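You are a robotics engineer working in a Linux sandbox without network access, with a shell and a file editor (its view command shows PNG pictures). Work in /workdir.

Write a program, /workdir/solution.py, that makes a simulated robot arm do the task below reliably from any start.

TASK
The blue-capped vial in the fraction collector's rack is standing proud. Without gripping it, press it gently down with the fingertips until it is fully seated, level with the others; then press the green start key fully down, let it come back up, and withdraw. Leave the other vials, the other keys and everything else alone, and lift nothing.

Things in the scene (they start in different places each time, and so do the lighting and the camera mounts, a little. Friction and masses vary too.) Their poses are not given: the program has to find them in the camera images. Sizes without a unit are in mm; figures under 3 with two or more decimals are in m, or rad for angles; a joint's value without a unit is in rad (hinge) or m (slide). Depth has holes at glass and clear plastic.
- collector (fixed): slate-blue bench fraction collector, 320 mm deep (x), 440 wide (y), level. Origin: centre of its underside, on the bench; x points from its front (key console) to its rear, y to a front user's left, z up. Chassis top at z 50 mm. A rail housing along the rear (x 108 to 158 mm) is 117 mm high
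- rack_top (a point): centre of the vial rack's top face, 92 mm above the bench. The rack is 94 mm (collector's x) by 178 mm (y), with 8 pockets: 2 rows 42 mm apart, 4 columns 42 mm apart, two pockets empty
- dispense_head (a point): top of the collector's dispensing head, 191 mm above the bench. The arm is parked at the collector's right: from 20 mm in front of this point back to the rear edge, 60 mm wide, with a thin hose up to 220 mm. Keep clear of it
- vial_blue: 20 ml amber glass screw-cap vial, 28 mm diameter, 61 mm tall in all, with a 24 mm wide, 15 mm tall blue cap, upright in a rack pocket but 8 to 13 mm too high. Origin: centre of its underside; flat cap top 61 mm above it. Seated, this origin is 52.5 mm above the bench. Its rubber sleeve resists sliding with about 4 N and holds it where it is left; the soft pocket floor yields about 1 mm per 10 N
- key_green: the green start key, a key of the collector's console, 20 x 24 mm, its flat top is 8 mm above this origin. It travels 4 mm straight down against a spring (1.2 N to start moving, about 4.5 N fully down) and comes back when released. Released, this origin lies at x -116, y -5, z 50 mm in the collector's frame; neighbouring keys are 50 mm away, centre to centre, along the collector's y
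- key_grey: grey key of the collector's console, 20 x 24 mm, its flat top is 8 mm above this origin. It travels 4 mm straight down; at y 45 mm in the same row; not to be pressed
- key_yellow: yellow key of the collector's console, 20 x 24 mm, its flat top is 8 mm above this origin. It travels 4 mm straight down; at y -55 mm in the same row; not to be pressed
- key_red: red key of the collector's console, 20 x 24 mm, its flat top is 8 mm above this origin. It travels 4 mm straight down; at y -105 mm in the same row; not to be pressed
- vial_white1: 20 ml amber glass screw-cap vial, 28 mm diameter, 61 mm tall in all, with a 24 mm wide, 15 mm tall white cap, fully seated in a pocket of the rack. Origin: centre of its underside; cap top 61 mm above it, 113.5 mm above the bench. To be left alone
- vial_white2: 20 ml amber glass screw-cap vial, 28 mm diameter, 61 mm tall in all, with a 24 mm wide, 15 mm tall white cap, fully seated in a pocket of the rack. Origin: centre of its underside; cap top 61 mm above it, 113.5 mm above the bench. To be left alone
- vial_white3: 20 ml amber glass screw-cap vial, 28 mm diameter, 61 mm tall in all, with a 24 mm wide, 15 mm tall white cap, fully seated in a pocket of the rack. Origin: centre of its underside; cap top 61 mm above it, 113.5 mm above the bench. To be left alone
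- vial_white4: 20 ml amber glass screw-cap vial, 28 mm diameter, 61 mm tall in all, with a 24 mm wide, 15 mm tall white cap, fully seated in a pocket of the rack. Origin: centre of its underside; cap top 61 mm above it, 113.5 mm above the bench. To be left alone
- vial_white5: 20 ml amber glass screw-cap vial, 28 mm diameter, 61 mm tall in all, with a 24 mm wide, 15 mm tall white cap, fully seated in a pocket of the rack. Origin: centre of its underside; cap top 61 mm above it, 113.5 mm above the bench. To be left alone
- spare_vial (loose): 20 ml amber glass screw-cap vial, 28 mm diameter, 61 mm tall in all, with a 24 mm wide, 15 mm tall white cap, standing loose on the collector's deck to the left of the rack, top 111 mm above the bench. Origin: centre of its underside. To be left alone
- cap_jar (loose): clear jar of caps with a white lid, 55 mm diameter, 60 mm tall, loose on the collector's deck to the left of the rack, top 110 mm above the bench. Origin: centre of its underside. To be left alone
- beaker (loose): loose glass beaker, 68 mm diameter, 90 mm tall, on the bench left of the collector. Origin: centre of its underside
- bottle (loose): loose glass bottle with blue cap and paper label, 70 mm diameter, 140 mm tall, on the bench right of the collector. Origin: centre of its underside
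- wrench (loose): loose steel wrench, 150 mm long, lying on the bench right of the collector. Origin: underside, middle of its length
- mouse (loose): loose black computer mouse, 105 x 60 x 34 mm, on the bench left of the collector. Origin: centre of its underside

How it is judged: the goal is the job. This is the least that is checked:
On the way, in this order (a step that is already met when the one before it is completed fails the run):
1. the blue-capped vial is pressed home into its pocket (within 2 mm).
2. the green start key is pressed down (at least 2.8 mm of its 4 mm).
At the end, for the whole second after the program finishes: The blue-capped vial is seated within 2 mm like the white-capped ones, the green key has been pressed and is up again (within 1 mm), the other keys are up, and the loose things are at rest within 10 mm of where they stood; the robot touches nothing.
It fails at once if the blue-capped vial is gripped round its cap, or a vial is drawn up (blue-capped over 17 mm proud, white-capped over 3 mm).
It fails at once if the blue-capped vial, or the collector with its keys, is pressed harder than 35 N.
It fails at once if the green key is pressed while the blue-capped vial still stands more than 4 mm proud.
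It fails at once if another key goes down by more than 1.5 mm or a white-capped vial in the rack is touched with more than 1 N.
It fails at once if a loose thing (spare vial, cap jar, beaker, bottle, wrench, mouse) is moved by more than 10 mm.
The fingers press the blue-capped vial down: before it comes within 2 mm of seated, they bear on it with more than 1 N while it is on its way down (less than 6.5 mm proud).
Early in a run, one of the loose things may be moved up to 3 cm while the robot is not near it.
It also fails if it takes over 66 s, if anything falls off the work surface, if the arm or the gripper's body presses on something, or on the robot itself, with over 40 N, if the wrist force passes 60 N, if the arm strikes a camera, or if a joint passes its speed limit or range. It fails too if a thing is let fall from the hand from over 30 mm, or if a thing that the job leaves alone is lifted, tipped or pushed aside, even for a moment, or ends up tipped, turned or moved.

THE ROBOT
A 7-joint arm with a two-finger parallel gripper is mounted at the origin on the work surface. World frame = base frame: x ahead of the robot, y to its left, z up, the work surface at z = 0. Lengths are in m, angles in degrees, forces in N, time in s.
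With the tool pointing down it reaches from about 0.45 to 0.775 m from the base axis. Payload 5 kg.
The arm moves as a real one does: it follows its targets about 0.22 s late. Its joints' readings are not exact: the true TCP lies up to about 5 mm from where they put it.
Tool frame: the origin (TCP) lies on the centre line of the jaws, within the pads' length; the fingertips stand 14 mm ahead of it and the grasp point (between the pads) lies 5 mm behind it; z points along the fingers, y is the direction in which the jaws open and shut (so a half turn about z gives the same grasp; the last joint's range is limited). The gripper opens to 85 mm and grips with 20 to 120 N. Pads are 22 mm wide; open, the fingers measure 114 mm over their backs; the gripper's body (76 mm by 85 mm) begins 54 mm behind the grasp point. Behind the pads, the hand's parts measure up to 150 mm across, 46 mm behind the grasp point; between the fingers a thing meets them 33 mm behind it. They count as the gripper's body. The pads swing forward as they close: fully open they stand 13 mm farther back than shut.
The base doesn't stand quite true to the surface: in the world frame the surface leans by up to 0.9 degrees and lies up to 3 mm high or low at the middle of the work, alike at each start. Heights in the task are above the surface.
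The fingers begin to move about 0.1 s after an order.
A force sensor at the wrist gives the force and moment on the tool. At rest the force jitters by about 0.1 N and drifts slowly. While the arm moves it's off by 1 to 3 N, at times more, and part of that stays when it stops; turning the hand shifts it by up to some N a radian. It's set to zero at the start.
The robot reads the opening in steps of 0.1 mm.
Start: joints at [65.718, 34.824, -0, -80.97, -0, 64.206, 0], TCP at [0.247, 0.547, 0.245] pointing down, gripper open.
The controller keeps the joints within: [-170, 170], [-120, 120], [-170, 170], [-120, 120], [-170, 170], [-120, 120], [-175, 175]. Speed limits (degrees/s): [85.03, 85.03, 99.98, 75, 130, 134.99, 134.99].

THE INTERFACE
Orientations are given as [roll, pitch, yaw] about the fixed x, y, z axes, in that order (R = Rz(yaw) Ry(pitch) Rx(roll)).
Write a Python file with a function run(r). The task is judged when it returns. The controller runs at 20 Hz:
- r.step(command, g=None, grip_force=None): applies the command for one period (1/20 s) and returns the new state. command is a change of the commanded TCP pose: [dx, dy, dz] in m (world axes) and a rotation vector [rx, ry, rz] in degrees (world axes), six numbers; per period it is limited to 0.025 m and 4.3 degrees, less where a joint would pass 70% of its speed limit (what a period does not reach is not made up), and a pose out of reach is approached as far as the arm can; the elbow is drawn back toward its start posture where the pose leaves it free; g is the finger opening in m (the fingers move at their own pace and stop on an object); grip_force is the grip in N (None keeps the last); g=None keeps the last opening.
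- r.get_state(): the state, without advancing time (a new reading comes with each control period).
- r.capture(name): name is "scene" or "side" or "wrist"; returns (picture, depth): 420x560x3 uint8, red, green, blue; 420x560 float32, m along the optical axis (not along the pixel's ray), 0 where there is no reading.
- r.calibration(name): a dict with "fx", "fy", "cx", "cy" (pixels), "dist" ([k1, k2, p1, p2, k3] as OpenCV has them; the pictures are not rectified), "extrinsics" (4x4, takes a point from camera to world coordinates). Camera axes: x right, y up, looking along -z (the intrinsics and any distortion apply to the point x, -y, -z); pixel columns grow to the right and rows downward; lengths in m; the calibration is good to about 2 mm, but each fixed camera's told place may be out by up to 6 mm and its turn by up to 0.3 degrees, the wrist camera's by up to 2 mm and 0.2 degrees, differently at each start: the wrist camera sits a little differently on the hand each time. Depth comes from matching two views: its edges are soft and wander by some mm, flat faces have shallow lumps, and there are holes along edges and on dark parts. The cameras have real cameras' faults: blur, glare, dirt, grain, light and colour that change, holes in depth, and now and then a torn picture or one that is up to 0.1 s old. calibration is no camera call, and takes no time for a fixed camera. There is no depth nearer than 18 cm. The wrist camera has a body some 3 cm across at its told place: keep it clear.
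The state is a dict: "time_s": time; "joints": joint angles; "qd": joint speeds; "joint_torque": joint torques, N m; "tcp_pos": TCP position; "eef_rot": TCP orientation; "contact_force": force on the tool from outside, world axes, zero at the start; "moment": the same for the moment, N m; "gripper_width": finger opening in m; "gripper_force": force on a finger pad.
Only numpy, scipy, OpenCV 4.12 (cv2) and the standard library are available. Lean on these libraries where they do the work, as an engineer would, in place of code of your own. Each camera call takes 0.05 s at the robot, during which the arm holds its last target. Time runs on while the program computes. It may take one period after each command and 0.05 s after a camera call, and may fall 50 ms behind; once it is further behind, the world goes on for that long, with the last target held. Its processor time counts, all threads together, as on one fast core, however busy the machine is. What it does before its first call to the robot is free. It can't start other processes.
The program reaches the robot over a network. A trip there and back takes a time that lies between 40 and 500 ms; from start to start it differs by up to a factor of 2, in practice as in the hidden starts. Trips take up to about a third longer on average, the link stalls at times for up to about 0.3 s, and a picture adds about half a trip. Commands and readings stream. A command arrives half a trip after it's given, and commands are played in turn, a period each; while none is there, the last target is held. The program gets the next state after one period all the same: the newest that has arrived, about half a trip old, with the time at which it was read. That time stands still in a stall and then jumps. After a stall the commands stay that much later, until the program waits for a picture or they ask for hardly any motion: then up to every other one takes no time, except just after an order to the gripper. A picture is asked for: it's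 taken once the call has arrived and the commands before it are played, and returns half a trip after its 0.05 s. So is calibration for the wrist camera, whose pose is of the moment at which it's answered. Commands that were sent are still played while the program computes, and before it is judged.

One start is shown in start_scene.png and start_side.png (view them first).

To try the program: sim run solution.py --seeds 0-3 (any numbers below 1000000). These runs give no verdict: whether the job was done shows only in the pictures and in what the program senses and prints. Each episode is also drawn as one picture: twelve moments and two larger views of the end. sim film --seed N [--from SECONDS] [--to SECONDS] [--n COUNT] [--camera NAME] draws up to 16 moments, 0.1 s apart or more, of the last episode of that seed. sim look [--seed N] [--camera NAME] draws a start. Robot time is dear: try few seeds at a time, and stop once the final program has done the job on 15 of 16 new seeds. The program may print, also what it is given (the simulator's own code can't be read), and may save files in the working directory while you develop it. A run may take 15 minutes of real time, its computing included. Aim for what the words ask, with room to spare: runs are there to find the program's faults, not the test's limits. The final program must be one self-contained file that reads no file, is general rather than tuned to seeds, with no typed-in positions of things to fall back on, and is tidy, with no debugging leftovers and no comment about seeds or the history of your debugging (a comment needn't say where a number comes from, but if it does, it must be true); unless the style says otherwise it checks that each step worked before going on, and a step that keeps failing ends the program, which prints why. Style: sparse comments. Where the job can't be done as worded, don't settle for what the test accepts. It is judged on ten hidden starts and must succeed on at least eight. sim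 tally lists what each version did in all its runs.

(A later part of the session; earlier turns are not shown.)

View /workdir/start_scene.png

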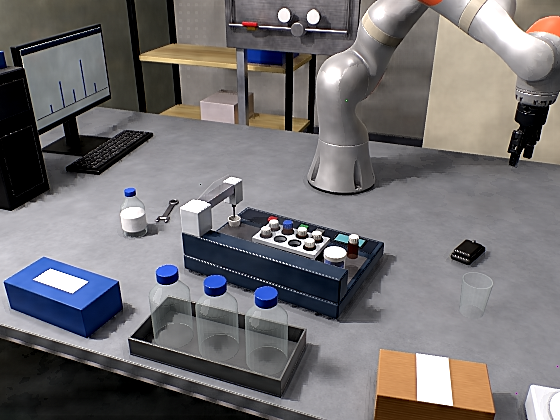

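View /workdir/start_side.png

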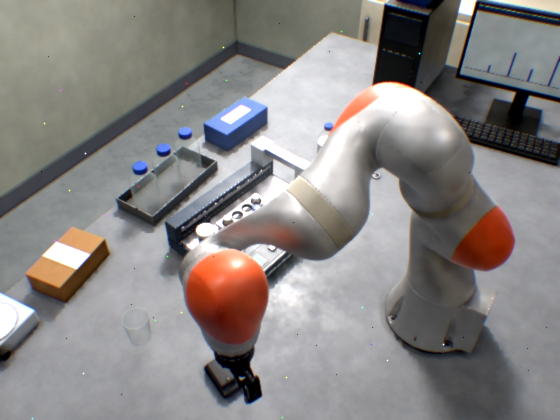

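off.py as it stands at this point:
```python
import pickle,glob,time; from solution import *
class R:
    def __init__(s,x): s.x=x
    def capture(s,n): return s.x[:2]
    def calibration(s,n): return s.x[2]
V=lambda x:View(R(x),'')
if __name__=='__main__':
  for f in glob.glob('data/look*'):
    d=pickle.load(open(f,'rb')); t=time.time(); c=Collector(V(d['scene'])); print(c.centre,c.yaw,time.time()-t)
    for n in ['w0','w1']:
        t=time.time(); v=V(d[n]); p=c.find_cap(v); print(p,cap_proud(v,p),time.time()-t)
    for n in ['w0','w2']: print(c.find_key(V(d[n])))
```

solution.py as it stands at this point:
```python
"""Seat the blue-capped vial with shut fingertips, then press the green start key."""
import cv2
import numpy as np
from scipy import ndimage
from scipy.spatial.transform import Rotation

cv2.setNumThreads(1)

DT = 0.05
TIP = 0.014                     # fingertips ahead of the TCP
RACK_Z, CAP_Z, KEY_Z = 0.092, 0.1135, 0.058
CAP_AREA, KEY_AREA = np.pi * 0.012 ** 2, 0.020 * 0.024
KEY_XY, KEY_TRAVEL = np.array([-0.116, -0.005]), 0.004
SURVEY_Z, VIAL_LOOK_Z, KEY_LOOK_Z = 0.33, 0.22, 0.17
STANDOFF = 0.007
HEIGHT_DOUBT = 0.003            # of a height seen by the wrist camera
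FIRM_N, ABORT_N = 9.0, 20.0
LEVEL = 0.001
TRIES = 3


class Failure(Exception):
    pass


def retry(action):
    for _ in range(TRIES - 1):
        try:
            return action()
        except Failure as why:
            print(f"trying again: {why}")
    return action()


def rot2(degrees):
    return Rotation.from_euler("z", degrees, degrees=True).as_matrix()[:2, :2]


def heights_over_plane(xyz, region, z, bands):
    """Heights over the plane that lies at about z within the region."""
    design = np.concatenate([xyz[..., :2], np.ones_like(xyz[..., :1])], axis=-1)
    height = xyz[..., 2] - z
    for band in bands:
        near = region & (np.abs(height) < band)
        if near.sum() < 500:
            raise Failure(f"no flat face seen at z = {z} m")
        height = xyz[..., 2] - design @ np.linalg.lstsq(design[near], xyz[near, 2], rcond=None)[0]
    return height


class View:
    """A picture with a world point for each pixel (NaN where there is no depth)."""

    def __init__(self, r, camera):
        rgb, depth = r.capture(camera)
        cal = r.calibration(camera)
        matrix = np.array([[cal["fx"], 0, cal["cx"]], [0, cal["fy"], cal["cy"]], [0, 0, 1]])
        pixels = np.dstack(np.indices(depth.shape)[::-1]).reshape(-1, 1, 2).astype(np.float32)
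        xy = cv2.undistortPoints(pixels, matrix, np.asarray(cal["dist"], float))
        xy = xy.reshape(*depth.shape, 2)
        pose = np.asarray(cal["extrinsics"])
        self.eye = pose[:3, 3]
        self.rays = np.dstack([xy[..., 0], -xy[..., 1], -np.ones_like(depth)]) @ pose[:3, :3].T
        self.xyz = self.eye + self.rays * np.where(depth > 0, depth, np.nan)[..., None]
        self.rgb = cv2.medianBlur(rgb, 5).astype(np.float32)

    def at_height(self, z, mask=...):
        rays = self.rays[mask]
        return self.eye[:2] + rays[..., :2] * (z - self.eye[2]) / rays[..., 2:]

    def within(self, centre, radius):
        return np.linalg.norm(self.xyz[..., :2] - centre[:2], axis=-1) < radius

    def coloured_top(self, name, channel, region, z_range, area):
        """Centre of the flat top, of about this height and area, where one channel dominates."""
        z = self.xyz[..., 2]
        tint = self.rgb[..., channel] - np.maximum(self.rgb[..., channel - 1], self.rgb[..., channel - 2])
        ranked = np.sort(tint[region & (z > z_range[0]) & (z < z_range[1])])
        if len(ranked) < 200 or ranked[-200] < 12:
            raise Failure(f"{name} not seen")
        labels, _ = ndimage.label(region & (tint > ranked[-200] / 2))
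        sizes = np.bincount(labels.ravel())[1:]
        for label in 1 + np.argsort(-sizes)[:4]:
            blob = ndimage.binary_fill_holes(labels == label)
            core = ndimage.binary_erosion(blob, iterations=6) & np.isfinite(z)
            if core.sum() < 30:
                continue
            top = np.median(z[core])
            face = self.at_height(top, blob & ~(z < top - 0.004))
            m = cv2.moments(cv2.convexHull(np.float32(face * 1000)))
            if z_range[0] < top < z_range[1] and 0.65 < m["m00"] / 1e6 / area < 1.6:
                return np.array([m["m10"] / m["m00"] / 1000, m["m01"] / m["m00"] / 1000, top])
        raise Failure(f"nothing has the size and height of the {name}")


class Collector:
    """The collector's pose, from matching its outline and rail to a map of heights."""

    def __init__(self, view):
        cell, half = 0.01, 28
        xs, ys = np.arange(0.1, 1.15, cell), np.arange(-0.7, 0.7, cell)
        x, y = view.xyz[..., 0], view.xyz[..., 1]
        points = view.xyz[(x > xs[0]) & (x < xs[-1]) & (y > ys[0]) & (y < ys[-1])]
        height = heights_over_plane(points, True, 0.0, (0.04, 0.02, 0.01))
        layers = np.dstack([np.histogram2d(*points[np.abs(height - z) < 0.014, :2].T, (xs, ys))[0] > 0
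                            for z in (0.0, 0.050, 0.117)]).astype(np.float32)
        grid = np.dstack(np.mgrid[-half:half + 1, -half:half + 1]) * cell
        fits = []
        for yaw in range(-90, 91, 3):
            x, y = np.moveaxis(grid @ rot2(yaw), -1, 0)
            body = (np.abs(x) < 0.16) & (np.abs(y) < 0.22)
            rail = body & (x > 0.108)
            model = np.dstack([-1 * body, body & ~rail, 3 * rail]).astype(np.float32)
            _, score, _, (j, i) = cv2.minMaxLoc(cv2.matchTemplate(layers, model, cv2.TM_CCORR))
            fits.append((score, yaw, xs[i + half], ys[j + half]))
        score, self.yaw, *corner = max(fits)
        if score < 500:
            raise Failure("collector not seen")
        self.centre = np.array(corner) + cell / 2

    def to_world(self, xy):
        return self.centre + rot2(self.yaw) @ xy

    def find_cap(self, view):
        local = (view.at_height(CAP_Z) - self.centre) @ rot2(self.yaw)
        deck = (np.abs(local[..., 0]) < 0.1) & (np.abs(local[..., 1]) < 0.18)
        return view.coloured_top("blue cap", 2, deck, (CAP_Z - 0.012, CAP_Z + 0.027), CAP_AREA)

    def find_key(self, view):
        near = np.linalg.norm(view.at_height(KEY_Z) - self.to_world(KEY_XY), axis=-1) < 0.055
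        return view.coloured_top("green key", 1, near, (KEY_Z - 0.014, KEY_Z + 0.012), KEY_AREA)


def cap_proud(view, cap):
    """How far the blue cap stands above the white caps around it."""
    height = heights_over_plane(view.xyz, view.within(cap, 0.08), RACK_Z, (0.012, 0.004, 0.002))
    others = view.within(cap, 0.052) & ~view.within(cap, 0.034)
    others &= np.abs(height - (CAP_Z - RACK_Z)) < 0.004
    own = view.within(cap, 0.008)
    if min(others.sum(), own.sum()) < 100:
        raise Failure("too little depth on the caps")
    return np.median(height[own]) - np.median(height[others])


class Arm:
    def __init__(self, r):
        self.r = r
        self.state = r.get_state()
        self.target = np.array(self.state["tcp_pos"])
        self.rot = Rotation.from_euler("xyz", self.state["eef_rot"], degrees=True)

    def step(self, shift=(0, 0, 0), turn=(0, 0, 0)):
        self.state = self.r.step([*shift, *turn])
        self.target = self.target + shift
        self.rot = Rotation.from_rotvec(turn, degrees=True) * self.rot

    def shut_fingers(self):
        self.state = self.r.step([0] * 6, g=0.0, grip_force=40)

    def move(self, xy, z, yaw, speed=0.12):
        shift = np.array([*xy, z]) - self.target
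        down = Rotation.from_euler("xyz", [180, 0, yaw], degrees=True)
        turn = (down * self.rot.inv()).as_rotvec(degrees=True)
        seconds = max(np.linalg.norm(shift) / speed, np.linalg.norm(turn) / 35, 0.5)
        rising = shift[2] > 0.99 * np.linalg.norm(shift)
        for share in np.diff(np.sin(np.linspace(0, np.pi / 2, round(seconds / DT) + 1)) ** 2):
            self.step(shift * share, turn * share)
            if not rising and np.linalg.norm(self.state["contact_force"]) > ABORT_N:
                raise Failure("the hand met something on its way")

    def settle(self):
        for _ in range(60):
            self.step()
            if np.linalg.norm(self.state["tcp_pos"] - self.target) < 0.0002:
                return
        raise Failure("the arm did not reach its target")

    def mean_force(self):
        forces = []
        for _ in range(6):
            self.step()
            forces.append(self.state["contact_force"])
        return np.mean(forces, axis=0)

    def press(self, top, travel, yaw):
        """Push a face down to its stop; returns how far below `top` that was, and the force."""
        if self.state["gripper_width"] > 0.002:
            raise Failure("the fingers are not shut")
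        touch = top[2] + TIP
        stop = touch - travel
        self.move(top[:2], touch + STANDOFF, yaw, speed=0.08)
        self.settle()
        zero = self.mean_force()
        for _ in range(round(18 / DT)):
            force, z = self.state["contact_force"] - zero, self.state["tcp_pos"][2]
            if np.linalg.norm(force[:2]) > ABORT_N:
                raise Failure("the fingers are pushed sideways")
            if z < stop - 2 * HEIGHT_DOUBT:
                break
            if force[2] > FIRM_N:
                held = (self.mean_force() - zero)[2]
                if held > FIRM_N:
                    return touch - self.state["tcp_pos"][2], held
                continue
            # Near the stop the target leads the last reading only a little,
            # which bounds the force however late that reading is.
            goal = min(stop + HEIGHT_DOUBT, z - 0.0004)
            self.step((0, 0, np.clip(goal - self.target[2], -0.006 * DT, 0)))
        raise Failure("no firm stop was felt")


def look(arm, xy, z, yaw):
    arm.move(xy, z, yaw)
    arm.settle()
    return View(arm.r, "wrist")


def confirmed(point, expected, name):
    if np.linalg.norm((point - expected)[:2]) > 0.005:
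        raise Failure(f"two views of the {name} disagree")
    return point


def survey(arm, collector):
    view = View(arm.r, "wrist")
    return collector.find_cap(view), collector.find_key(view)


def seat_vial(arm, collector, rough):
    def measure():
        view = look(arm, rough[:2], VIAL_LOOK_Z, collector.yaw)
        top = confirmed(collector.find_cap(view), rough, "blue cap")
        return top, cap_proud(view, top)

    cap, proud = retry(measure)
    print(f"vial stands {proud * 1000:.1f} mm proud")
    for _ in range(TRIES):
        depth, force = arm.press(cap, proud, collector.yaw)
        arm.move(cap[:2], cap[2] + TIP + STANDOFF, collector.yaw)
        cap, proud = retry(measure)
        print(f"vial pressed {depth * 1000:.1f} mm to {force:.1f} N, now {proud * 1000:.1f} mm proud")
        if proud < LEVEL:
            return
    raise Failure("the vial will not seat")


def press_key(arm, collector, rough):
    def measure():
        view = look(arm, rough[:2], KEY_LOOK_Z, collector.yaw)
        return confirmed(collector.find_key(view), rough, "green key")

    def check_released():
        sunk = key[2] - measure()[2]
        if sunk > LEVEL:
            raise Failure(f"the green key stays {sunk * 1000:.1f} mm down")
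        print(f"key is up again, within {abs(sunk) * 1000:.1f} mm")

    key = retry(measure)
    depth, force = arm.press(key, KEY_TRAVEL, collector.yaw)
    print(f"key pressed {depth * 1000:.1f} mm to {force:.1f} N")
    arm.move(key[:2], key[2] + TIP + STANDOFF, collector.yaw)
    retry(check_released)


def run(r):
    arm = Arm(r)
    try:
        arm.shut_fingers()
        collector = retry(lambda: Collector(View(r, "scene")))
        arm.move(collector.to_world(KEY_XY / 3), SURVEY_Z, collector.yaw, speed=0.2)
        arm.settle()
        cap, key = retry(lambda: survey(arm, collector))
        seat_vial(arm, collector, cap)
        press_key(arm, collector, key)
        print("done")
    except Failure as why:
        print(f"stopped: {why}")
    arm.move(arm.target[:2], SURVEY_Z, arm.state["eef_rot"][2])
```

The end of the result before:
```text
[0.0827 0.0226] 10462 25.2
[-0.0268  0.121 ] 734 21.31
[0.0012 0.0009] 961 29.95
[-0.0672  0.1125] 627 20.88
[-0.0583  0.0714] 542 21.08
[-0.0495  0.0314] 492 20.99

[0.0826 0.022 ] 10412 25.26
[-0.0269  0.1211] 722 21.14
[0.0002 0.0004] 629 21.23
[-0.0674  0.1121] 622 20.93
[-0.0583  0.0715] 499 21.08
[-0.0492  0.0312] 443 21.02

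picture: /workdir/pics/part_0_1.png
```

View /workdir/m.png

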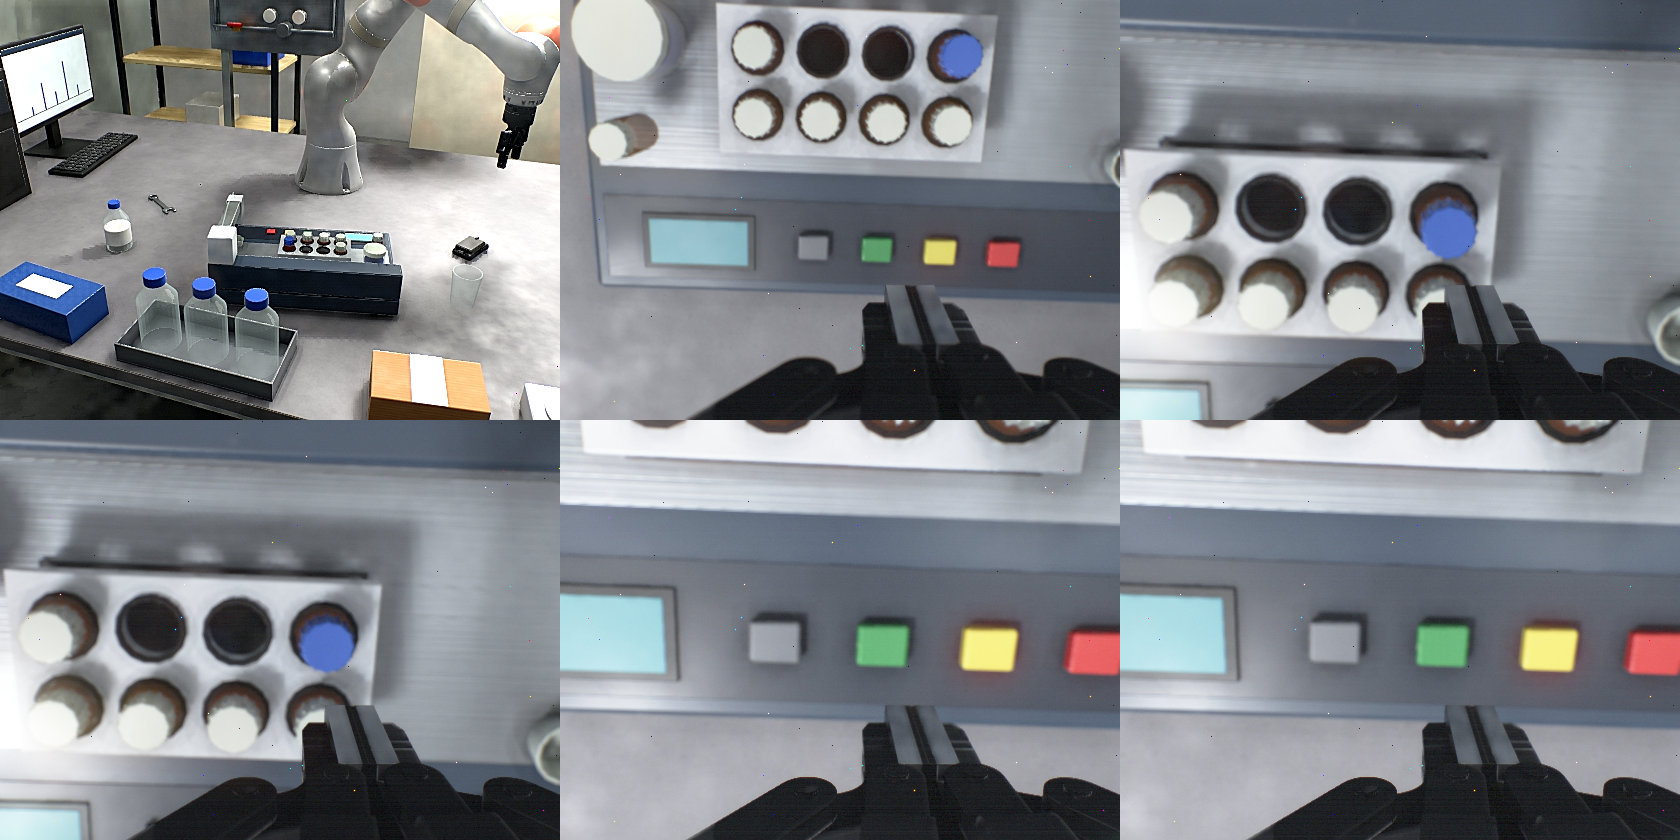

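```bash
cd /workdir; python3 - <<'E'
s=open('solution.py').read()
s=s.replace('''SURVEY_Z, VIAL_LOOK_Z, KEY_LOOK_Z = 0.33, 0.22, 0.17
STANDOFF = 0.007
HEIGHT_DOUBT = 0.003            # of a height seen by the wrist camera
FIRM_N, ABORT_N = 9.0, 20.0
''','''SURVEY_XY, SURVEY_Z = np.array([-0.02, -0.02]), 0.33    # TCP, in the collector's frame
STANDOFF = 0.007
SEEN_DOUBT, FELT_DOUBT = 0.003, 0.001                   # margins on the height of a stop
PRESS_SPEED, CREEP_LEAD = 0.006, 0.0004
FIRM_N, ABORT_N = 8.5, 20.0
''')
s=s.replace("TIP = 0.014                     # fingertips","TIP = 0.014                                             # fingertips")
s=s.replace("np.array([-0.116, -0.005]), 0.004\n","np.array([-0.116, -0.005]), 0.004  # in the collector's frame\n")
s=s.replace("axis=-1) < 0.055","axis=-1) < 0.042")
s=s[:s.index('def cap_proud')].rstrip()+'''

    def cap_proud(self, view, cap):
        """How far the blue cap stands above the white caps in the pockets around it."""
        height = heights_over_plane(view.xyz, view.within(cap, 0.08), RACK_Z, (0.012, 0.004, 0.002))
        tops = {}
        for pocket in itertools.product((-PITCH, 0, PITCH), repeat=2):
            middle = view.within(cap[:2] + rot2(self.yaw) @ pocket, 0.007)
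            tops[pocket] = np.median(height[middle]) if middle.sum() > 100 else np.nan
        blue = tops.pop((0, 0))
        whites = [top for top in tops.values() if abs(top - (CAP_Z - RACK_Z)) < 0.002]
        if np.isnan(blue) or not whites:
            raise Failure("too little depth on the caps")
        return blue - np.median(whites)


class Arm:
    def __init__(self, r):
        self.r = r
        self.state = r.get_state()
        self.adopt_pose()

    def adopt_pose(self):
        self.target = np.array(self.state["tcp_pos"])
        self.rot = Rotation.from_euler("xyz", self.state["eef_rot"], degrees=True)

    def step(self, shift=(0, 0, 0), turn=(0, 0, 0)):
        self.state = self.r.step([*shift, *turn])
        self.target = self.target + shift
        self.rot = Rotation.from_rotvec(turn, degrees=True) * self.rot

    def shut_fingers(self):
        self.state = self.r.step([0] * 6, g=0.0, grip_force=40)

    def move(self, xy, z, yaw, speed=0.12):
        shift = np.array([*xy, z]) - self.target
        down = Rotation.from_euler("xyz", [180, 0, yaw], degrees=True)
        turn = (down * self.rot.inv()).as_rotvec(degrees=True)
        seconds = max(np.linalg.norm(shift) / speed, np.linalg.norm(turn) / 35, 0.5)
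        for share in np.diff(np.sin(np.linspace(0, np.pi / 2, round(seconds / DT) + 1)) ** 2):
            self.step(shift * share, turn * share)
            if shift[2] < 0 and np.linalg.norm(self.state["contact_force"]) > ABORT_N:
                raise Failure("the hand met something on its way down")

    def settle(self):
        for _ in range(round(3 / DT)):
            self.step()
            if np.linalg.norm(self.state["tcp_pos"] - self.target) < 0.0003:
                return
        self.adopt_pose()
        raise Failure("the arm did not reach its target")

    def look(self, xy, z, yaw, speed=0.12):
        self.move(xy, z, yaw, speed)
        self.settle()
        return View(self.r, "wrist")

    def mean_force(self):
        forces = []
        for _ in range(4):
            self.step()
            forces.append(self.state["contact_force"])
        return np.mean(forces, axis=0)

    def press(self, top, travel, yaw):
        """Push a face down to its stop and back off; returns the stroke and the force felt."""
        if self.state["gripper_width"] > 0.002:
            raise Failure("the fingers are not shut")
        hover = top[2] + TIP + STANDOFF
        self.move(top[:2], hover, yaw, speed=0.08)
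        self.settle()
        try:
            return self.push_to_stop(top[2] + TIP - travel, travel)
        finally:
            self.move(top[:2], hover, yaw)

    def push_to_stop(self, stop, travel):
        zero, pad_zero = self.mean_force(), self.state["gripper_force"]
        free = self.target[2]
        for _ in range(round(15 / DT)):
            force, z = self.state["contact_force"] - zero, self.state["tcp_pos"][2]
            if np.linalg.norm(force[:2]) > FIRM_N:
                raise Failure("the fingers are pushed sideways")
            if z < stop - 2 * SEEN_DOUBT:
                break
            if force[2] > FIRM_N:
                held = (self.mean_force() - zero)[2]
                if held > FIRM_N:
                    return free - self.state["tcp_pos"][2], held
            if force[2] < 2.0 and self.state["gripper_force"] - pad_zero < 0.25:
                free = z
            # Near the stop the target leads the last reading only a little,
            # which keeps the force low however late that reading is.
            goal = min(stop + SEEN_DOUBT, free - travel + FELT_DOUBT, z - CREEP_LEAD)
            self.step((0, 0, np.clip(goal - self.target[2], -PRESS_SPEED * DT, 0)))
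        raise Failure("no firm stop was felt")


class Job:
    def __init__(self, arm):
        self.arm = arm
        self.collector = retry(lambda: Collector(View(arm.r, "scene")))
        self.yaw = self.collector.yaw
        self.cap, self.key = retry(self.survey)

    def survey(self):
        view = self.arm.look(self.collector.to_world(SURVEY_XY), SURVEY_Z, self.yaw, speed=0.2)
        return self.collector.find_cap(view), self.collector.find_key(view)

    def close_view(self, top):
        # Standing back toward the console keeps the fingers from hiding the front row.
        return self.arm.look(top[:2] - rot2(self.yaw) @ [0.025, 0], top[2] + 0.105, self.yaw)

    def measure_vial(self):
        view = self.close_view(self.cap)
        before, self.cap = self.cap, self.collector.find_cap(view)
        check_same_place("blue cap", before, self.cap)
        return self.collector.cap_proud(view, self.cap)

    def measure_key(self):
        before, self.key = self.key, self.collector.find_key(self.close_view(self.key))
        check_same_place("green key", before, self.key)
        return self.key[2]

    def seat_vial(self):
        proud = retry(self.measure_vial)
        print(f"vial stands {proud * 1000:.1f} mm proud")
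        for _ in range(TRIES):
            stroke, force = self.arm.press(self.cap, proud, self.yaw)
            proud = retry(self.measure_vial)
            print(f"vial pressed {stroke * 1000:.1f} mm to {force:.1f} N, now {proud * 1000:.1f} mm proud")
            if proud < LEVEL:
                return
        raise Failure("the vial will not seat")

    def stroke_key(self):
        stroke, force = self.arm.press(self.key, KEY_TRAVEL, self.yaw)
        print(f"key pressed {stroke * 1000:.1f} mm to {force:.1f} N")
        if stroke < 0.85 * KEY_TRAVEL:
            raise Failure("the green key did not go fully down")

    def check_key_up(self, released):
        sunk = released - self.measure_key()
        if sunk > LEVEL:
            raise Failure(f"the green key stays {sunk * 1000:.1f} mm down")
        print(f"key is up again, within {abs(sunk) * 1000:.1f} mm")

    def press_key(self):
        released = retry(self.measure_key)
        retry(self.stroke_key)
        retry(lambda: self.check_key_up(released))


def run(r):
    arm = Arm(r)
    arm.shut_fingers()
    try:
        job = Job(arm)
        job.seat_vial()
        job.press_key()
        print("done")
    except Failure as why:
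        print(f"stopped: {why}")
    arm.move(arm.target[:2], max(SURVEY_Z, arm.target[2]), arm.state["eef_rot"][2])
'''
s=s.replace("import cv2\n","import itertools\n\nimport cv2\n",1)
s=s.replace("CAP_AREA, KEY_AREA =","PITCH = 0.042\nCAP_AREA, KEY_AREA =")
s=s.replace('''def heights_over_plane''','''def check_same_place(name, before, now):
    if np.linalg.norm((now - before)[:2]) > 0.004:
        raise Failure(f"two views of the {name} disagree")


def heights_over_plane''',1)
s=s.replace('''    def close_view(self, top):
        # Standing back toward the console keeps the fingers from hiding the front row.
        return self.arm.look(top[:2] - rot2(self.yaw) @ [0.025, 0], top[2] + 0.105, self.yaw)

    def measure_vial(self):
        view = self.close_view(self.cap)
''','''    def measure_vial(self):
        # Standing back toward the console keeps the fingers from hiding the front row.
        view = self.arm.look(self.cap[:2] - rot2(self.yaw) @ [0.025, 0], CAP_Z + LOOK_HEIGHT, self.yaw)
''').replace('''        before, self.key = self.key, self.collector.find_key(self.close_view(self.key))
''','''        view = self.arm.look(self.key[:2], KEY_Z + LOOK_HEIGHT, self.yaw)
        before, self.key = self.key, self.collector.find_key(view)
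''').replace("STANDOFF = 0.007","LOOK_HEIGHT, STANDOFF = 0.11, 0.007")
open('solution.py','w').write(s)
E
cat solution.py wrap.py > dev.py; sim run dev.py --seeds 2-3;  sim run dev.py --seeds 6-7
```

```text
seed 2: ran (44.38 s, 0.47 s of it while the program computed)
  peaks (forces smoothed over 0.04 s; joint_speed as a share of its limit): {'wrist_N': 15.73, 'joint_speed': 0.33}
  printed:
    vial stands 11.4 mm proud
    vial pressed 11.6 mm to 8.9 N, now -0.0 mm proud
    key pressed 4.4 mm to 9.5 N
    key is up again, within 0.1 mm
    done
    data/run_89905.pkl
seed 3: ran (40.81 s, 0.47 s of it while the program computed)
  peaks (forces smoothed over 0.04 s; joint_speed as a share of its limit): {'wrist_N': 15.5, 'joint_speed': 0.34}
  printed:
    vial stands 12.4 mm proud
    vial pressed 13.3 mm to 10.0 N, now -0.1 mm proud
    key pressed 4.3 mm to 10.8 N
    key is up again, within 0.1 mm
    done
    data/run_73700.pkl
seed 2 drawn, picture: /workdir/pics/film_6_2.png
seed 3 drawn, picture: /workdir/pics/film_6_3.png
2 run
seed 6: ran (46.3 s, 0.47 s of it while the program computed)
  peaks (forces smoothed over 0.04 s; joint_speed as a share of its limit): {'wrist_N': 14.93, 'joint_speed': 0.36}
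  printed:
    vial stands 9.4 mm proud
    vial pressed 10.3 mm to 9.1 N, now -0.2 mm proud
    key pressed 4.3 mm to 9.2 N
    key is up again, within 0.0 mm
    done
    data/run_62593.pkl
seed 7: ran (43.99 s, 0.48 s of it while the program computed)
  peaks (forces smoothed over 0.04 s; joint_speed as a share of its limit): {'wrist_N': 14.4, 'joint_speed': 0.4}
  printed:
    vial stands 9.3 mm proud
    vial pressed 9.7 mm to 9.0 N, now 0.1 mm proud
    key pressed 4.4 mm to 10.2 N
    key is up again, within 0.1 mm
    done
    data/run_92533.pkl
seed 6 drawn, picture: /workdir/pics/film_8_6.png
seed 7 drawn, picture: /workdir/pics/film_8_7.png
2 run
```

```bash
cd /workdir; python3 - <<'E'
import pickle,numpy as np,cv2
L,P=pickle.load(open('data/run_62593.pkl','rb'))
for i,l in enumerate(L):
    if i%10==0: print('%d t%.2f cmd %.2f z %.2f  F %.1f %.1f %.2f g %.1f'%(i,l[0],l[3]*1e3,l[6]*1e3,*l[7:10],l[14]))
rows=[]
for f in (89905,73700,62593,92533):
    L,P=pickle.load(open(f'data/run_{f}.pkl','rb')); rows.append(np.hstack([P[i][1][...,::-1] for i in (1,3,5)]))
cv2.imwrite('m.png',np.vstack(rows))
E
sim film --seed 6 --from 14 --to 41 --n 12 --camera wrist
```

View /workdir/m.png

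View /workdir/pics/film_8_6.png

```text
0 t0.00 cmd 245.32 z 245.32  F 0.0 0.0 0.00 g 0.0
10 t1.26 cmd 249.63 z 245.32  F 0.2 -0.0 -0.01 g 0.0
20 t1.77 cmd 261.70 z 245.82  F -0.6 0.4 -0.32 g 0.0
30 t2.23 cmd 279.05 z 251.76  F -0.1 0.6 -0.45 g 0.0
40 t2.75 cmd 298.15 z 265.96  F -0.4 -0.3 -0.59 g 0.0
50 t3.26 cmd 315.12 z 284.25  F -0.1 -0.1 0.66 g 0.0
60 t3.73 cmd 326.49 z 302.04  F 0.5 -1.0 -0.27 g 0.0
70 t4.23 cmd 330.00 z 318.04  F 0.7 -0.6 0.14 g 0.0
80 t4.72 cmd 330.00 z 327.56  F 0.3 -0.9 0.19 g 0.0
90 t5.24 cmd 330.00 z 329.94  F 0.0 -0.9 -0.01 g 0.0
100 t7.33 cmd 276.75 z 330.00  F -0.1 -0.6 -0.05 g 0.0
110 t7.84 cmd 223.50 z 306.21  F 0.2 -1.0 1.02 g 0.0
120 t8.32 cmd 223.50 z 240.11  F 0.0 -0.4 -0.09 g 0.0
130 t8.80 cmd 223.50 z 223.76  F 0.2 -0.4 0.09 g 0.0
140 t10.73 cmd 185.54 z 223.50  F 0.3 -0.7 0.15 g 0.0
150 t11.21 cmd 147.59 z 216.91  F 0.5 -0.9 0.89 g 0.0
160 t11.77 cmd 147.59 z 162.96  F 1.2 -0.6 -0.10 g 0.0
170 t12.22 cmd 147.59 z 147.91  F 0.1 -0.7 0.06 g 0.0
180 t12.75 cmd 146.69 z 147.59  F 0.1 -0.9 0.20 g 0.0
190 t13.25 cmd 143.69 z 147.58  F -0.1 -1.0 0.01 g 0.0
200 t13.77 cmd 140.69 z 145.53  F 0.2 -0.7 0.33 g 0.0
210 t14.16 cmd 137.69 z 143.19  F 0.4 -0.6 0.22 g 0.0
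220 t14.59 cmd 134.69 z 140.59  F 0.3 -0.5 0.32 g 0.0
230 t15.20 cmd 132.17 z 137.36  F -0.1 -0.2 3.99 g 1.8
240 t15.75 cmd 132.17 z 134.36  F -0.2 -0.1 3.82 g 1.8
250 t16.18 cmd 132.07 z 132.40  F -0.1 -0.1 3.74 g 1.8
260 t16.72 cmd 131.89 z 132.28  F -0.1 -0.2 3.83 g 1.8
270 t17.20 cmd 131.65 z 132.03  F -0.1 -0.2 3.65 g 1.8
280 t17.63 cmd 131.60 z 131.99  F -0.2 -0.2 3.61 g 1.8
290 t18.26 cmd 131.34 z 131.73  F -0.2 -0.5 3.71 g 1.8
300 t18.70 cmd 131.16 z 131.56  F -0.3 -0.5 3.67 g 1.8
310 t19.24 cmd 131.05 z 131.44  F -0.1 -0.7 3.67 g 1.8
320 t19.73 cmd 130.83 z 131.21  F -0.1 -0.5 3.52 g 1.8
330 t20.15 cmd 130.69 z 131.09  F -0.0 -0.3 3.87 g 1.8
340 t20.73 cmd 130.51 z 130.90  F -0.1 -0.6 3.82 g 1.8
350 t21.24 cmd 130.32 z 130.70  F -0.0 -0.6 3.86 g 1.8
360 t21.76 cmd 130.17 z 130.55  F -0.0 -0.6 3.86 g 1.8
370 t22.22 cmd 130.02 z 130.41  F -0.1 -0.4 3.76 g 1.8
380 t22.74 cmd 129.92 z 130.31  F -0.9 -0.3 7.49 g 3.7
390 t23.12 cmd 131.58 z 130.27  F -1.4 -0.2 9.56 g 4.8
400 t23.77 cmd 151.93 z 130.27  F -1.6 -0.5 9.57 g 4.7
410 t24.23 cmd 222.40 z 142.97  F -0.1 -0.9 0.35 g 0.0
420 t24.77 cmd 223.50 z 195.97  F -0.6 -0.9 0.56 g 0.0
430 t25.26 cmd 223.50 z 223.08  F 0.2 -0.4 0.35 g 0.0
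440 t27.15 cmd 195.75 z 223.50  F 0.4 -0.3 0.22 g 0.0
450 t27.69 cmd 168.00 z 216.29  F 1.0 -0.1 0.12 g 0.0
460 t28.18 cmd 168.00 z 178.31  F -0.2 -0.5 -0.00 g 0.0
470 t28.66 cmd 168.00 z 168.15  F 0.3 -0.6 -0.26 g 0.0
480 t30.43 cmd 130.97 z 168.00  F 0.3 -0.8 -0.10 g 0.0
490 t30.84 cmd 83.41 z 163.98  F 0.7 -0.5 0.52 g 0.0
500 t31.41 cmd 81.66 z 113.89  F 0.0 -0.5 -0.07 g 0.0
510 t31.91 cmd 81.66 z 82.74  F -0.2 -0.5 -0.09 g 0.0
520 t32.39 cmd 80.76 z 81.67  F 0.0 -0.5 0.13 g 0.0
530 t32.85 cmd 77.76 z 81.66  F -0.0 -0.5 0.17 g 0.0
540 t33.40 cmd 74.76 z 79.30  F 0.0 -0.5 0.33 g 0.0
550 t33.88 cmd 73.66 z 76.41  F 0.3 -0.9 0.49 g 0.0
560 t34.29 cmd 71.29 z 74.08  F 0.4 -0.4 1.35 g 0.6
570 t34.92 cmd 71.29 z 72.30  F -0.5 -0.3 2.43 g 1.3
580 t35.37 cmd 70.98 z 71.37  F -0.7 -0.1 3.25 g 1.6
590 t35.78 cmd 70.95 z 71.34  F -0.5 -0.2 3.10 g 1.6
600 t36.40 cmd 70.62 z 71.02  F -0.5 0.0 3.38 g 1.8
610 t36.92 cmd 70.37 z 70.76  F -0.5 0.2 3.72 g 1.9
620 t37.42 cmd 70.24 z 70.61  F -0.7 0.0 3.60 g 1.9
630 t37.88 cmd 70.00 z 70.38  F -0.6 -0.1 4.06 g 2.0
640 t38.33 cmd 69.84 z 70.22  F -0.7 -0.0 3.92 g 2.1
650 t38.91 cmd 69.63 z 70.02  F -1.2 0.2 6.70 g 3.4
660 t39.28 cmd 70.74 z 69.92  F -2.2 0.2 10.77 g 5.4
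670 t39.90 cmd 85.93 z 69.83  F -3.2 0.2 14.45 g 7.3
680 t40.42 cmd 163.72 z 78.50  F -0.0 -0.7 0.36 g 0.0
690 t40.83 cmd 168.00 z 105.41  F 0.2 -0.6 -0.71 g 0.0
700 t41.42 cmd 168.00 z 166.81  F 0.2 -0.5 0.44 g 0.0
710 t43.28 cmd 181.33 z 168.00  F 0.2 -0.5 -0.11 g 0.0
720 t43.81 cmd 263.07 z 168.37  F 0.4 -0.5 -0.38 g 0.0
730 t44.27 cmd 327.82 z 204.06  F 0.9 -0.0 -0.77 g 0.0
picture: /workdir/pics/part_1_6.png
```

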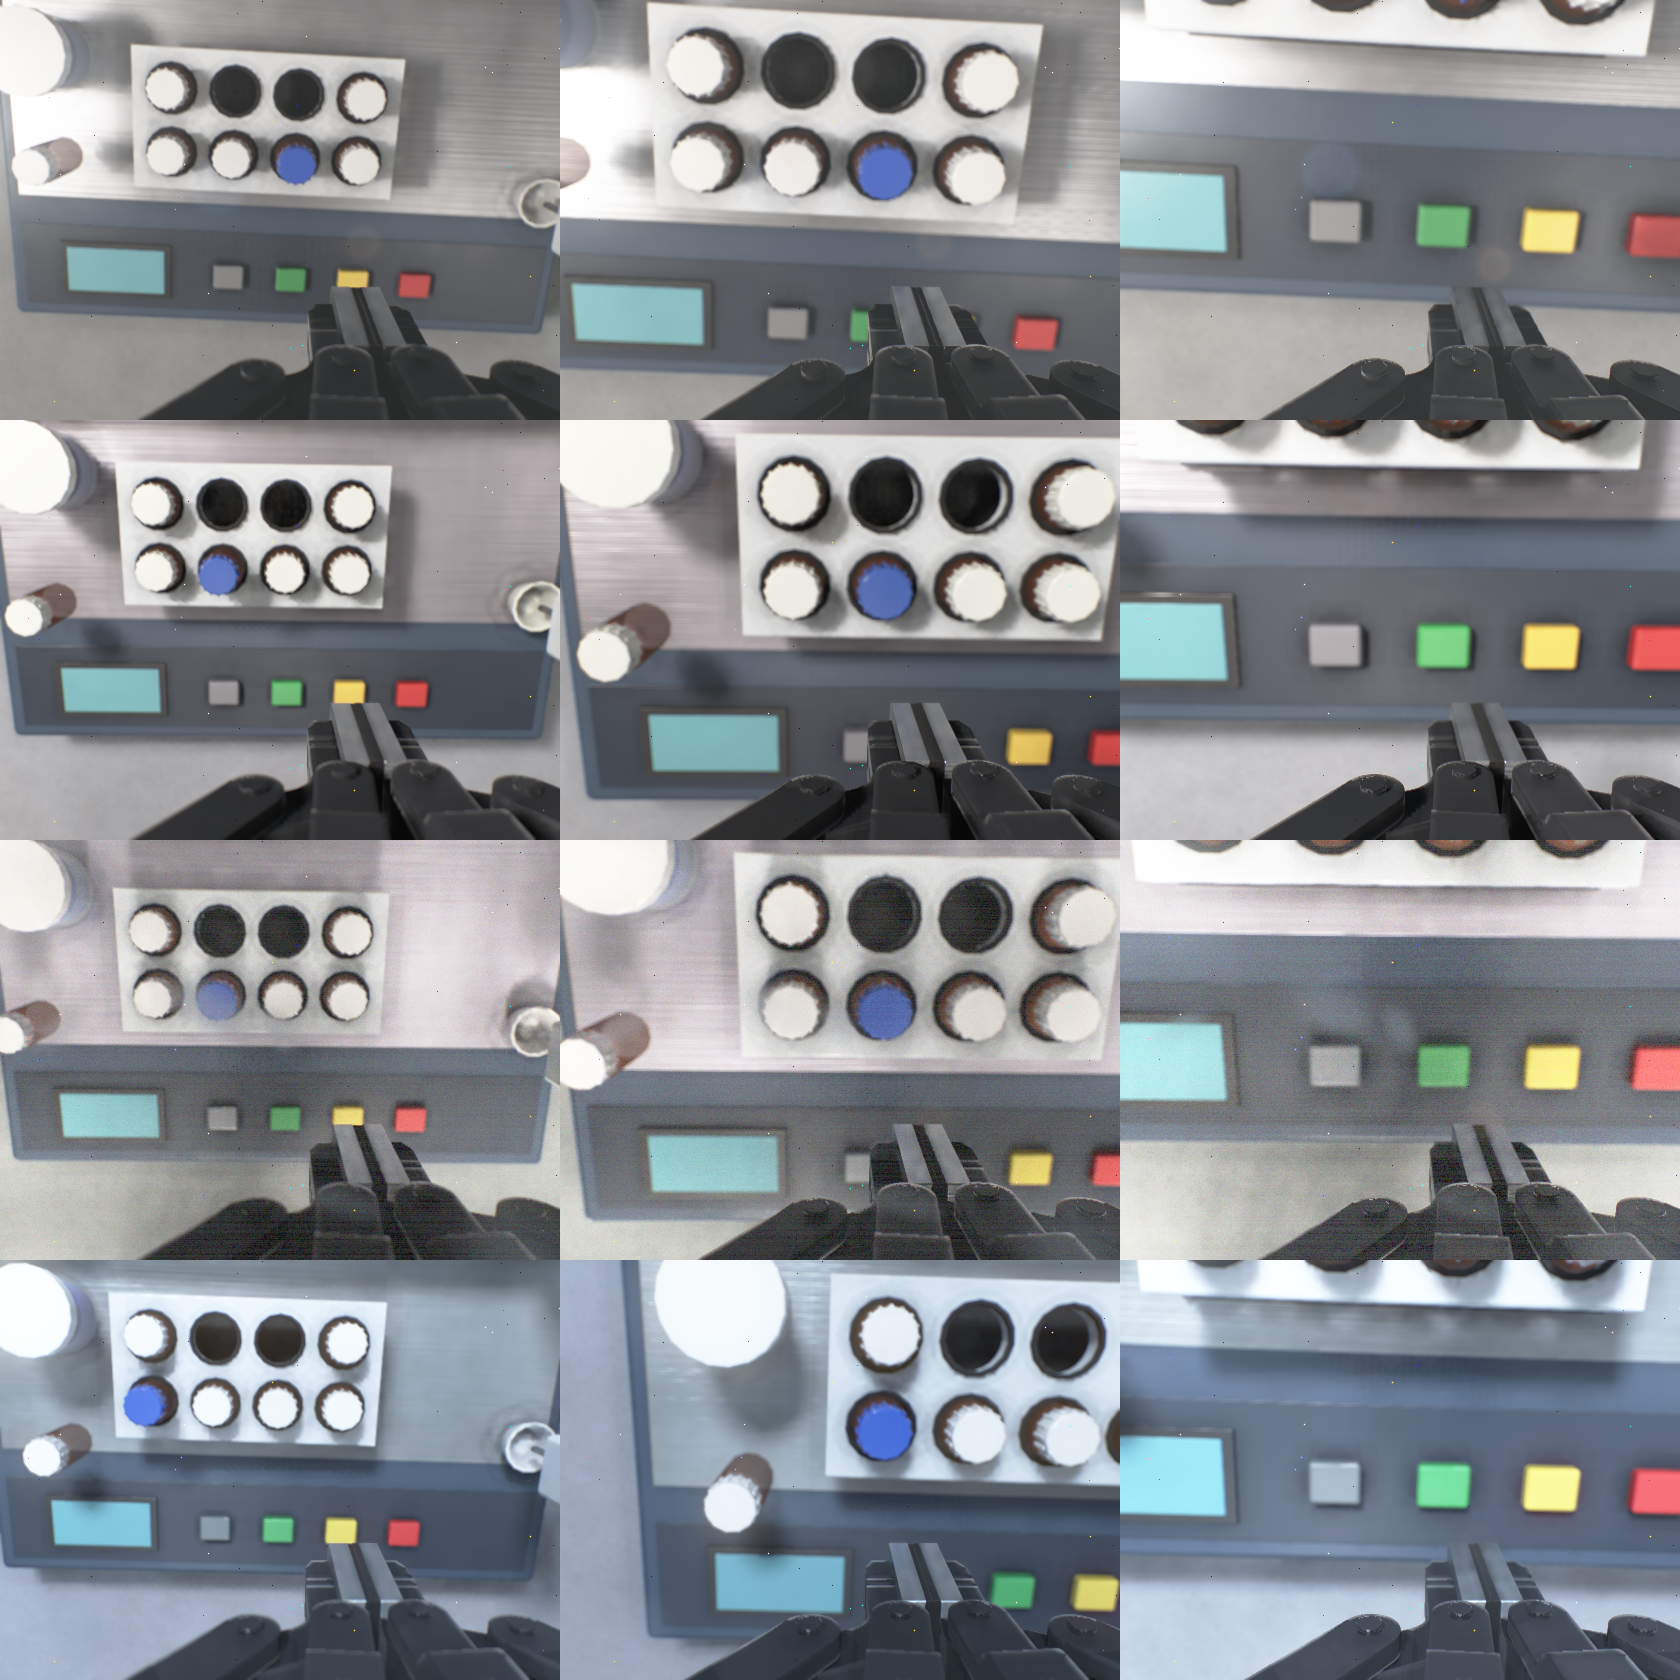

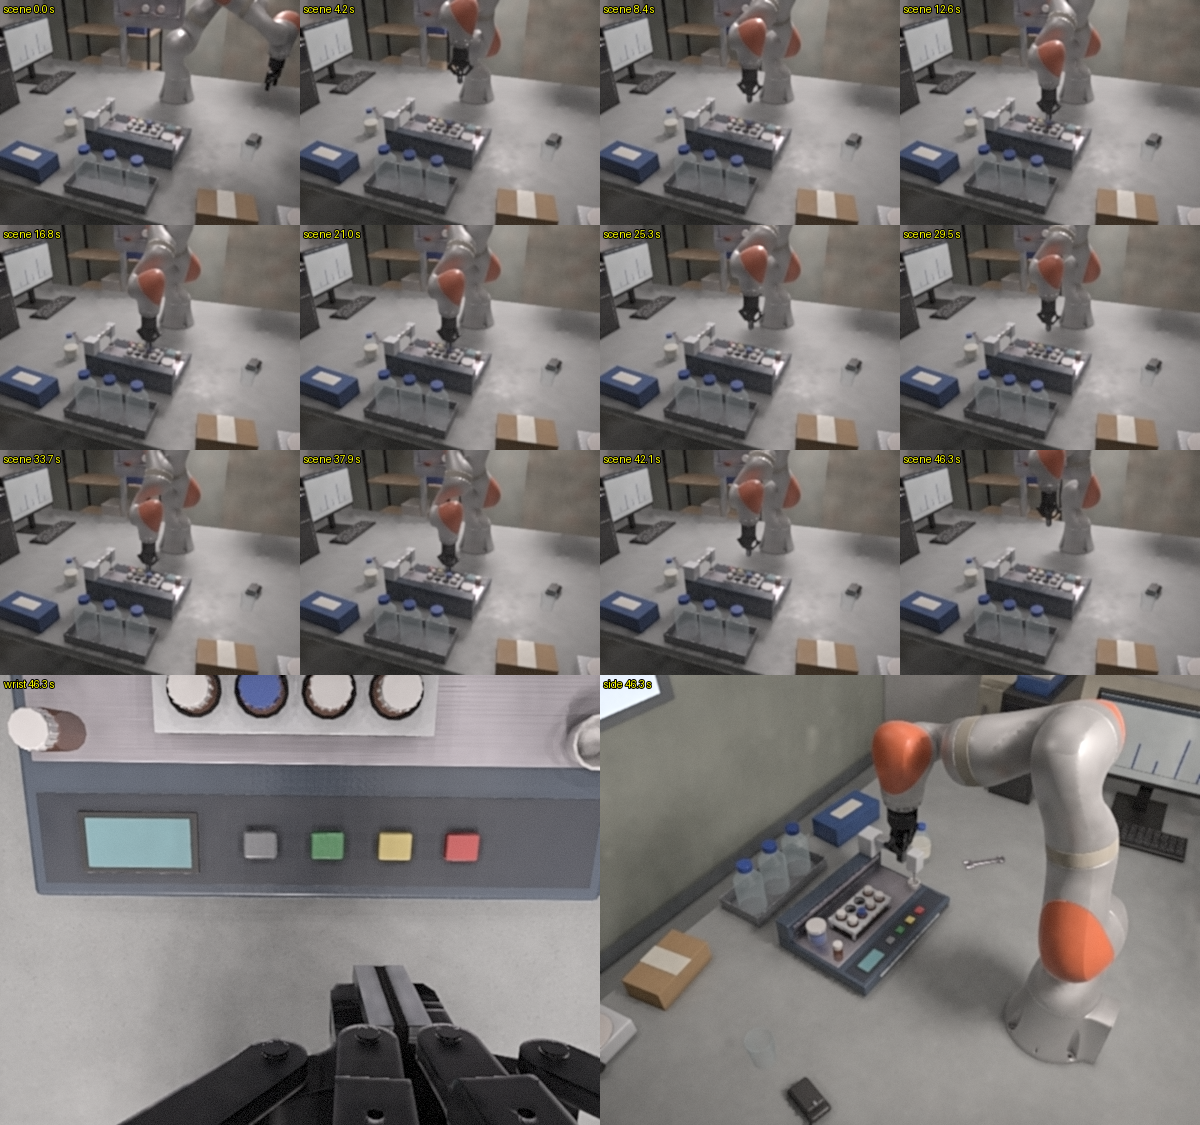

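```bash
cd /workdir; python3 - <<'E'
s=open('solution.py').read()
s=s.replace("0.003, 0.001                   #","0.003, 0.0007                  #")
s=s.replace('''        self.rgb = cv2.medianBlur(rgb, 5).astype(np.float32)
''','''        cast = np.array(cv2.mean(rgb)[:3]) + 1
        self.rgb = cv2.medianBlur(rgb, 5) * (cast.mean() / cast)
''')
a=s.index('class Job'); b=s.index('def run(r)')
s=s[:a]+'''class Job:
    def __init__(self, arm):
        self.arm = arm
        self.collector = retry(lambda: Collector(View(arm.r, "scene")))
        self.yaw = self.collector.yaw
        self.cap, self.key = self.observe(self.read_both, self.collector.to_world(SURVEY_XY), SURVEY_Z, 0.2)

    def observe(self, read, xy, z, speed=0.12):
        """Read a wrist view; each new try steps aside, in case of glare or dirt on the lens."""
        places = (xy + rot2(self.yaw) @ [0, -0.015 * n] for n in itertools.count())
        return retry(lambda: read(self.arm.look(next(places), z, self.yaw, speed)))

    def read_both(self, view):
        return self.collector.find_cap(view), self.collector.find_key(view)

    def read_vial(self, view):
        before, self.cap = self.cap, self.collector.find_cap(view)
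        check_same_place("blue cap", before, self.cap)
        return self.collector.cap_proud(view, self.cap)

    def read_key(self, view):
        before, self.key = self.key, self.collector.find_key(view)
        check_same_place("green key", before, self.key)

    def read_key_up(self, view):
        sunk = self.key[2] - self.collector.find_key(view)[2]
        if sunk > LEVEL:
            raise Failure(f"the green key stays {sunk * 1000:.1f} mm down")
        print(f"key is up again, within {abs(sunk) * 1000:.1f} mm")

    def measure_vial(self):
        # Standing back toward the console keeps the fingers from hiding the front row.
        proud = self.observe(self.read_vial, self.cap[:2] - rot2(self.yaw) @ [0.025, 0], CAP_Z + LOOK_HEIGHT)
        print(f"vial stands {proud * 1000:.1f} mm proud")
        return proud

    def seat_vial(self):
        proud = self.measure_vial()
        for _ in range(TRIES):
            try:
                stroke, force = self.arm.press(self.cap, proud, self.yaw)
                print(f"vial pressed {stroke * 1000:.1f} mm to {force:.1f} N")
            except Failure as why:
                print(f"press broken off: {why}")
            proud = self.measure_vial()
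            if proud < LEVEL:
                return
        raise Failure("the vial will not seat")

    def stroke_key(self):
        self.observe(self.read_key, self.key[:2], KEY_Z + LOOK_HEIGHT)
        stroke, force = self.arm.press(self.key, KEY_TRAVEL, self.yaw)
        print(f"key pressed {stroke * 1000:.1f} mm to {force:.1f} N")
        if stroke < 0.85 * KEY_TRAVEL:
            raise Failure("the green key did not go fully down")

    def press_key(self):
        retry(self.stroke_key)
        self.observe(self.read_key_up, self.key[:2], KEY_Z + LOOK_HEIGHT)


'''+s[b:]
s=s.replace("def look(self, xy, z, yaw, speed=0.12):","def look(self, xy, z, yaw, speed):")
open('solution.py','w').write(s)
E
cat > an3.py <<'E'
from off import *
for f in glob.glob('data/run*'):
    L,P=pickle.load(open(f,'rb')); c=Collector(V(P[0][1:])); W=[V(p[1:]) for p in P]
    caps=[c.find_cap(W[i]) for i in (1,2,3)]; keys=[c.find_key(W[i]) for i in (1,4,5)]
    print(f,c.yaw,'cap spread',(np.ptp(caps,axis=0)*1e3).round(1),'key spread',(np.ptp(keys,axis=0)*1e3).round(1),'coarse err',((keys[1][:2]-c.to_world(KEY_XY))*1e3).round(),'cap loc',((caps[1][:2]-keys[1][:2])@rot2(c.yaw)+KEY_XY).round(3))
E
python3 an3.py; sim run solution.py --seeds 100-103
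```

View /workdir/pics/part_1_6.png

```text
data/run_92533.pkl -6 cap spread [0.1 2.5 9.3] key spread [0.2 1.5 0.6] coarse err [14.  6.] cap loc [-0.009  0.079]
data/run_73700.pkl 3 cap spread [ 0.4  1.7 12.8] key spread [0.7 0.8 0.1] coarse err [11.  1.] cap loc [-0.012  0.039]
data/run_62593.pkl -3 cap spread [0.4 1.9 9.6] key spread [0.5 0.6 0.4] coarse err [6. 1.] cap loc [-0.012  0.039]
data/run_84299.pkl 15 cap spread [1.5 1.  8.7] key spread [0.6 0.1 0.1] coarse err [12. -2.] cap loc [ 0.028 -0.05 ]
data/run_89905.pkl -9 cap spread [ 0.5  0.5 11.8] key spread [0.9 1.5 1.1] coarse err [ 4. -3.] cap loc [-0.012 -0.007]
seed 100: ran (33.97 s, 0.45 s of it while the program computed)
  peaks (forces smoothed over 0.04 s; joint_speed as a share of its limit): {'wrist_N': 13.84, 'joint_speed': 0.39}
  printed:
    vial stands 8.3 mm proud
    vial pressed 8.6 mm to 9.4 N
    vial stands -0.3 mm proud
    key pressed 4.4 mm to 10.0 N
    key is up again, within 0.0 mm
    done
seed 101: ran (35.55 s, 0.55 s of it while the program computed)
  peaks (forces smoothed over 0.04 s; joint_speed as a share of its limit): {'wrist_N': 13.95, 'joint_speed': 0.34}
  printed:
    vial stands 10.8 mm proud
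    vial pressed 11.1 mm to 9.2 N
    vial stands -0.1 mm proud
    key pressed 4.6 mm to 10.4 N
    key is up again, within 0.0 mm
    done
seed 102: ran (39.27 s, 0.53 s of it while the program computed)
  peaks (forces smoothed over 0.04 s; joint_speed as a share of its limit): {'wrist_N': 15.91, 'joint_speed': 0.35}
  printed:
    vial stands 12.8 mm proud
    vial pressed 13.1 mm to 9.4 N
    vial stands -0.1 mm proud
    key pressed 4.5 mm to 10.1 N
    key is up again, within 0.0 mm
    done
seed 103: ran (36.2 s, 0.48 s of it while the program computed)
  peaks (forces smoothed over 0.04 s; joint_speed as a share of its limit): {'wrist_N': 15.42, 'joint_speed': 0.34}
  printed:
    vial stands 9.6 mm proud
    vial pressed 10.1 mm to 9.4 N
    vial stands 0.0 mm proud
    key pressed 4.8 mm to 10.9 N
    key is up again, within 0.1 mm
    done
seed 100 drawn, picture: /workdir/pics/film_12_100.png
seed 101 drawn, picture: /workdir/pics/film_12_101.png
seed 102 drawn, picture: /workdir/pics/film_12_102.png
seed 103 drawn, picture: /workdir/pics/film_12_103.png
4 run
```

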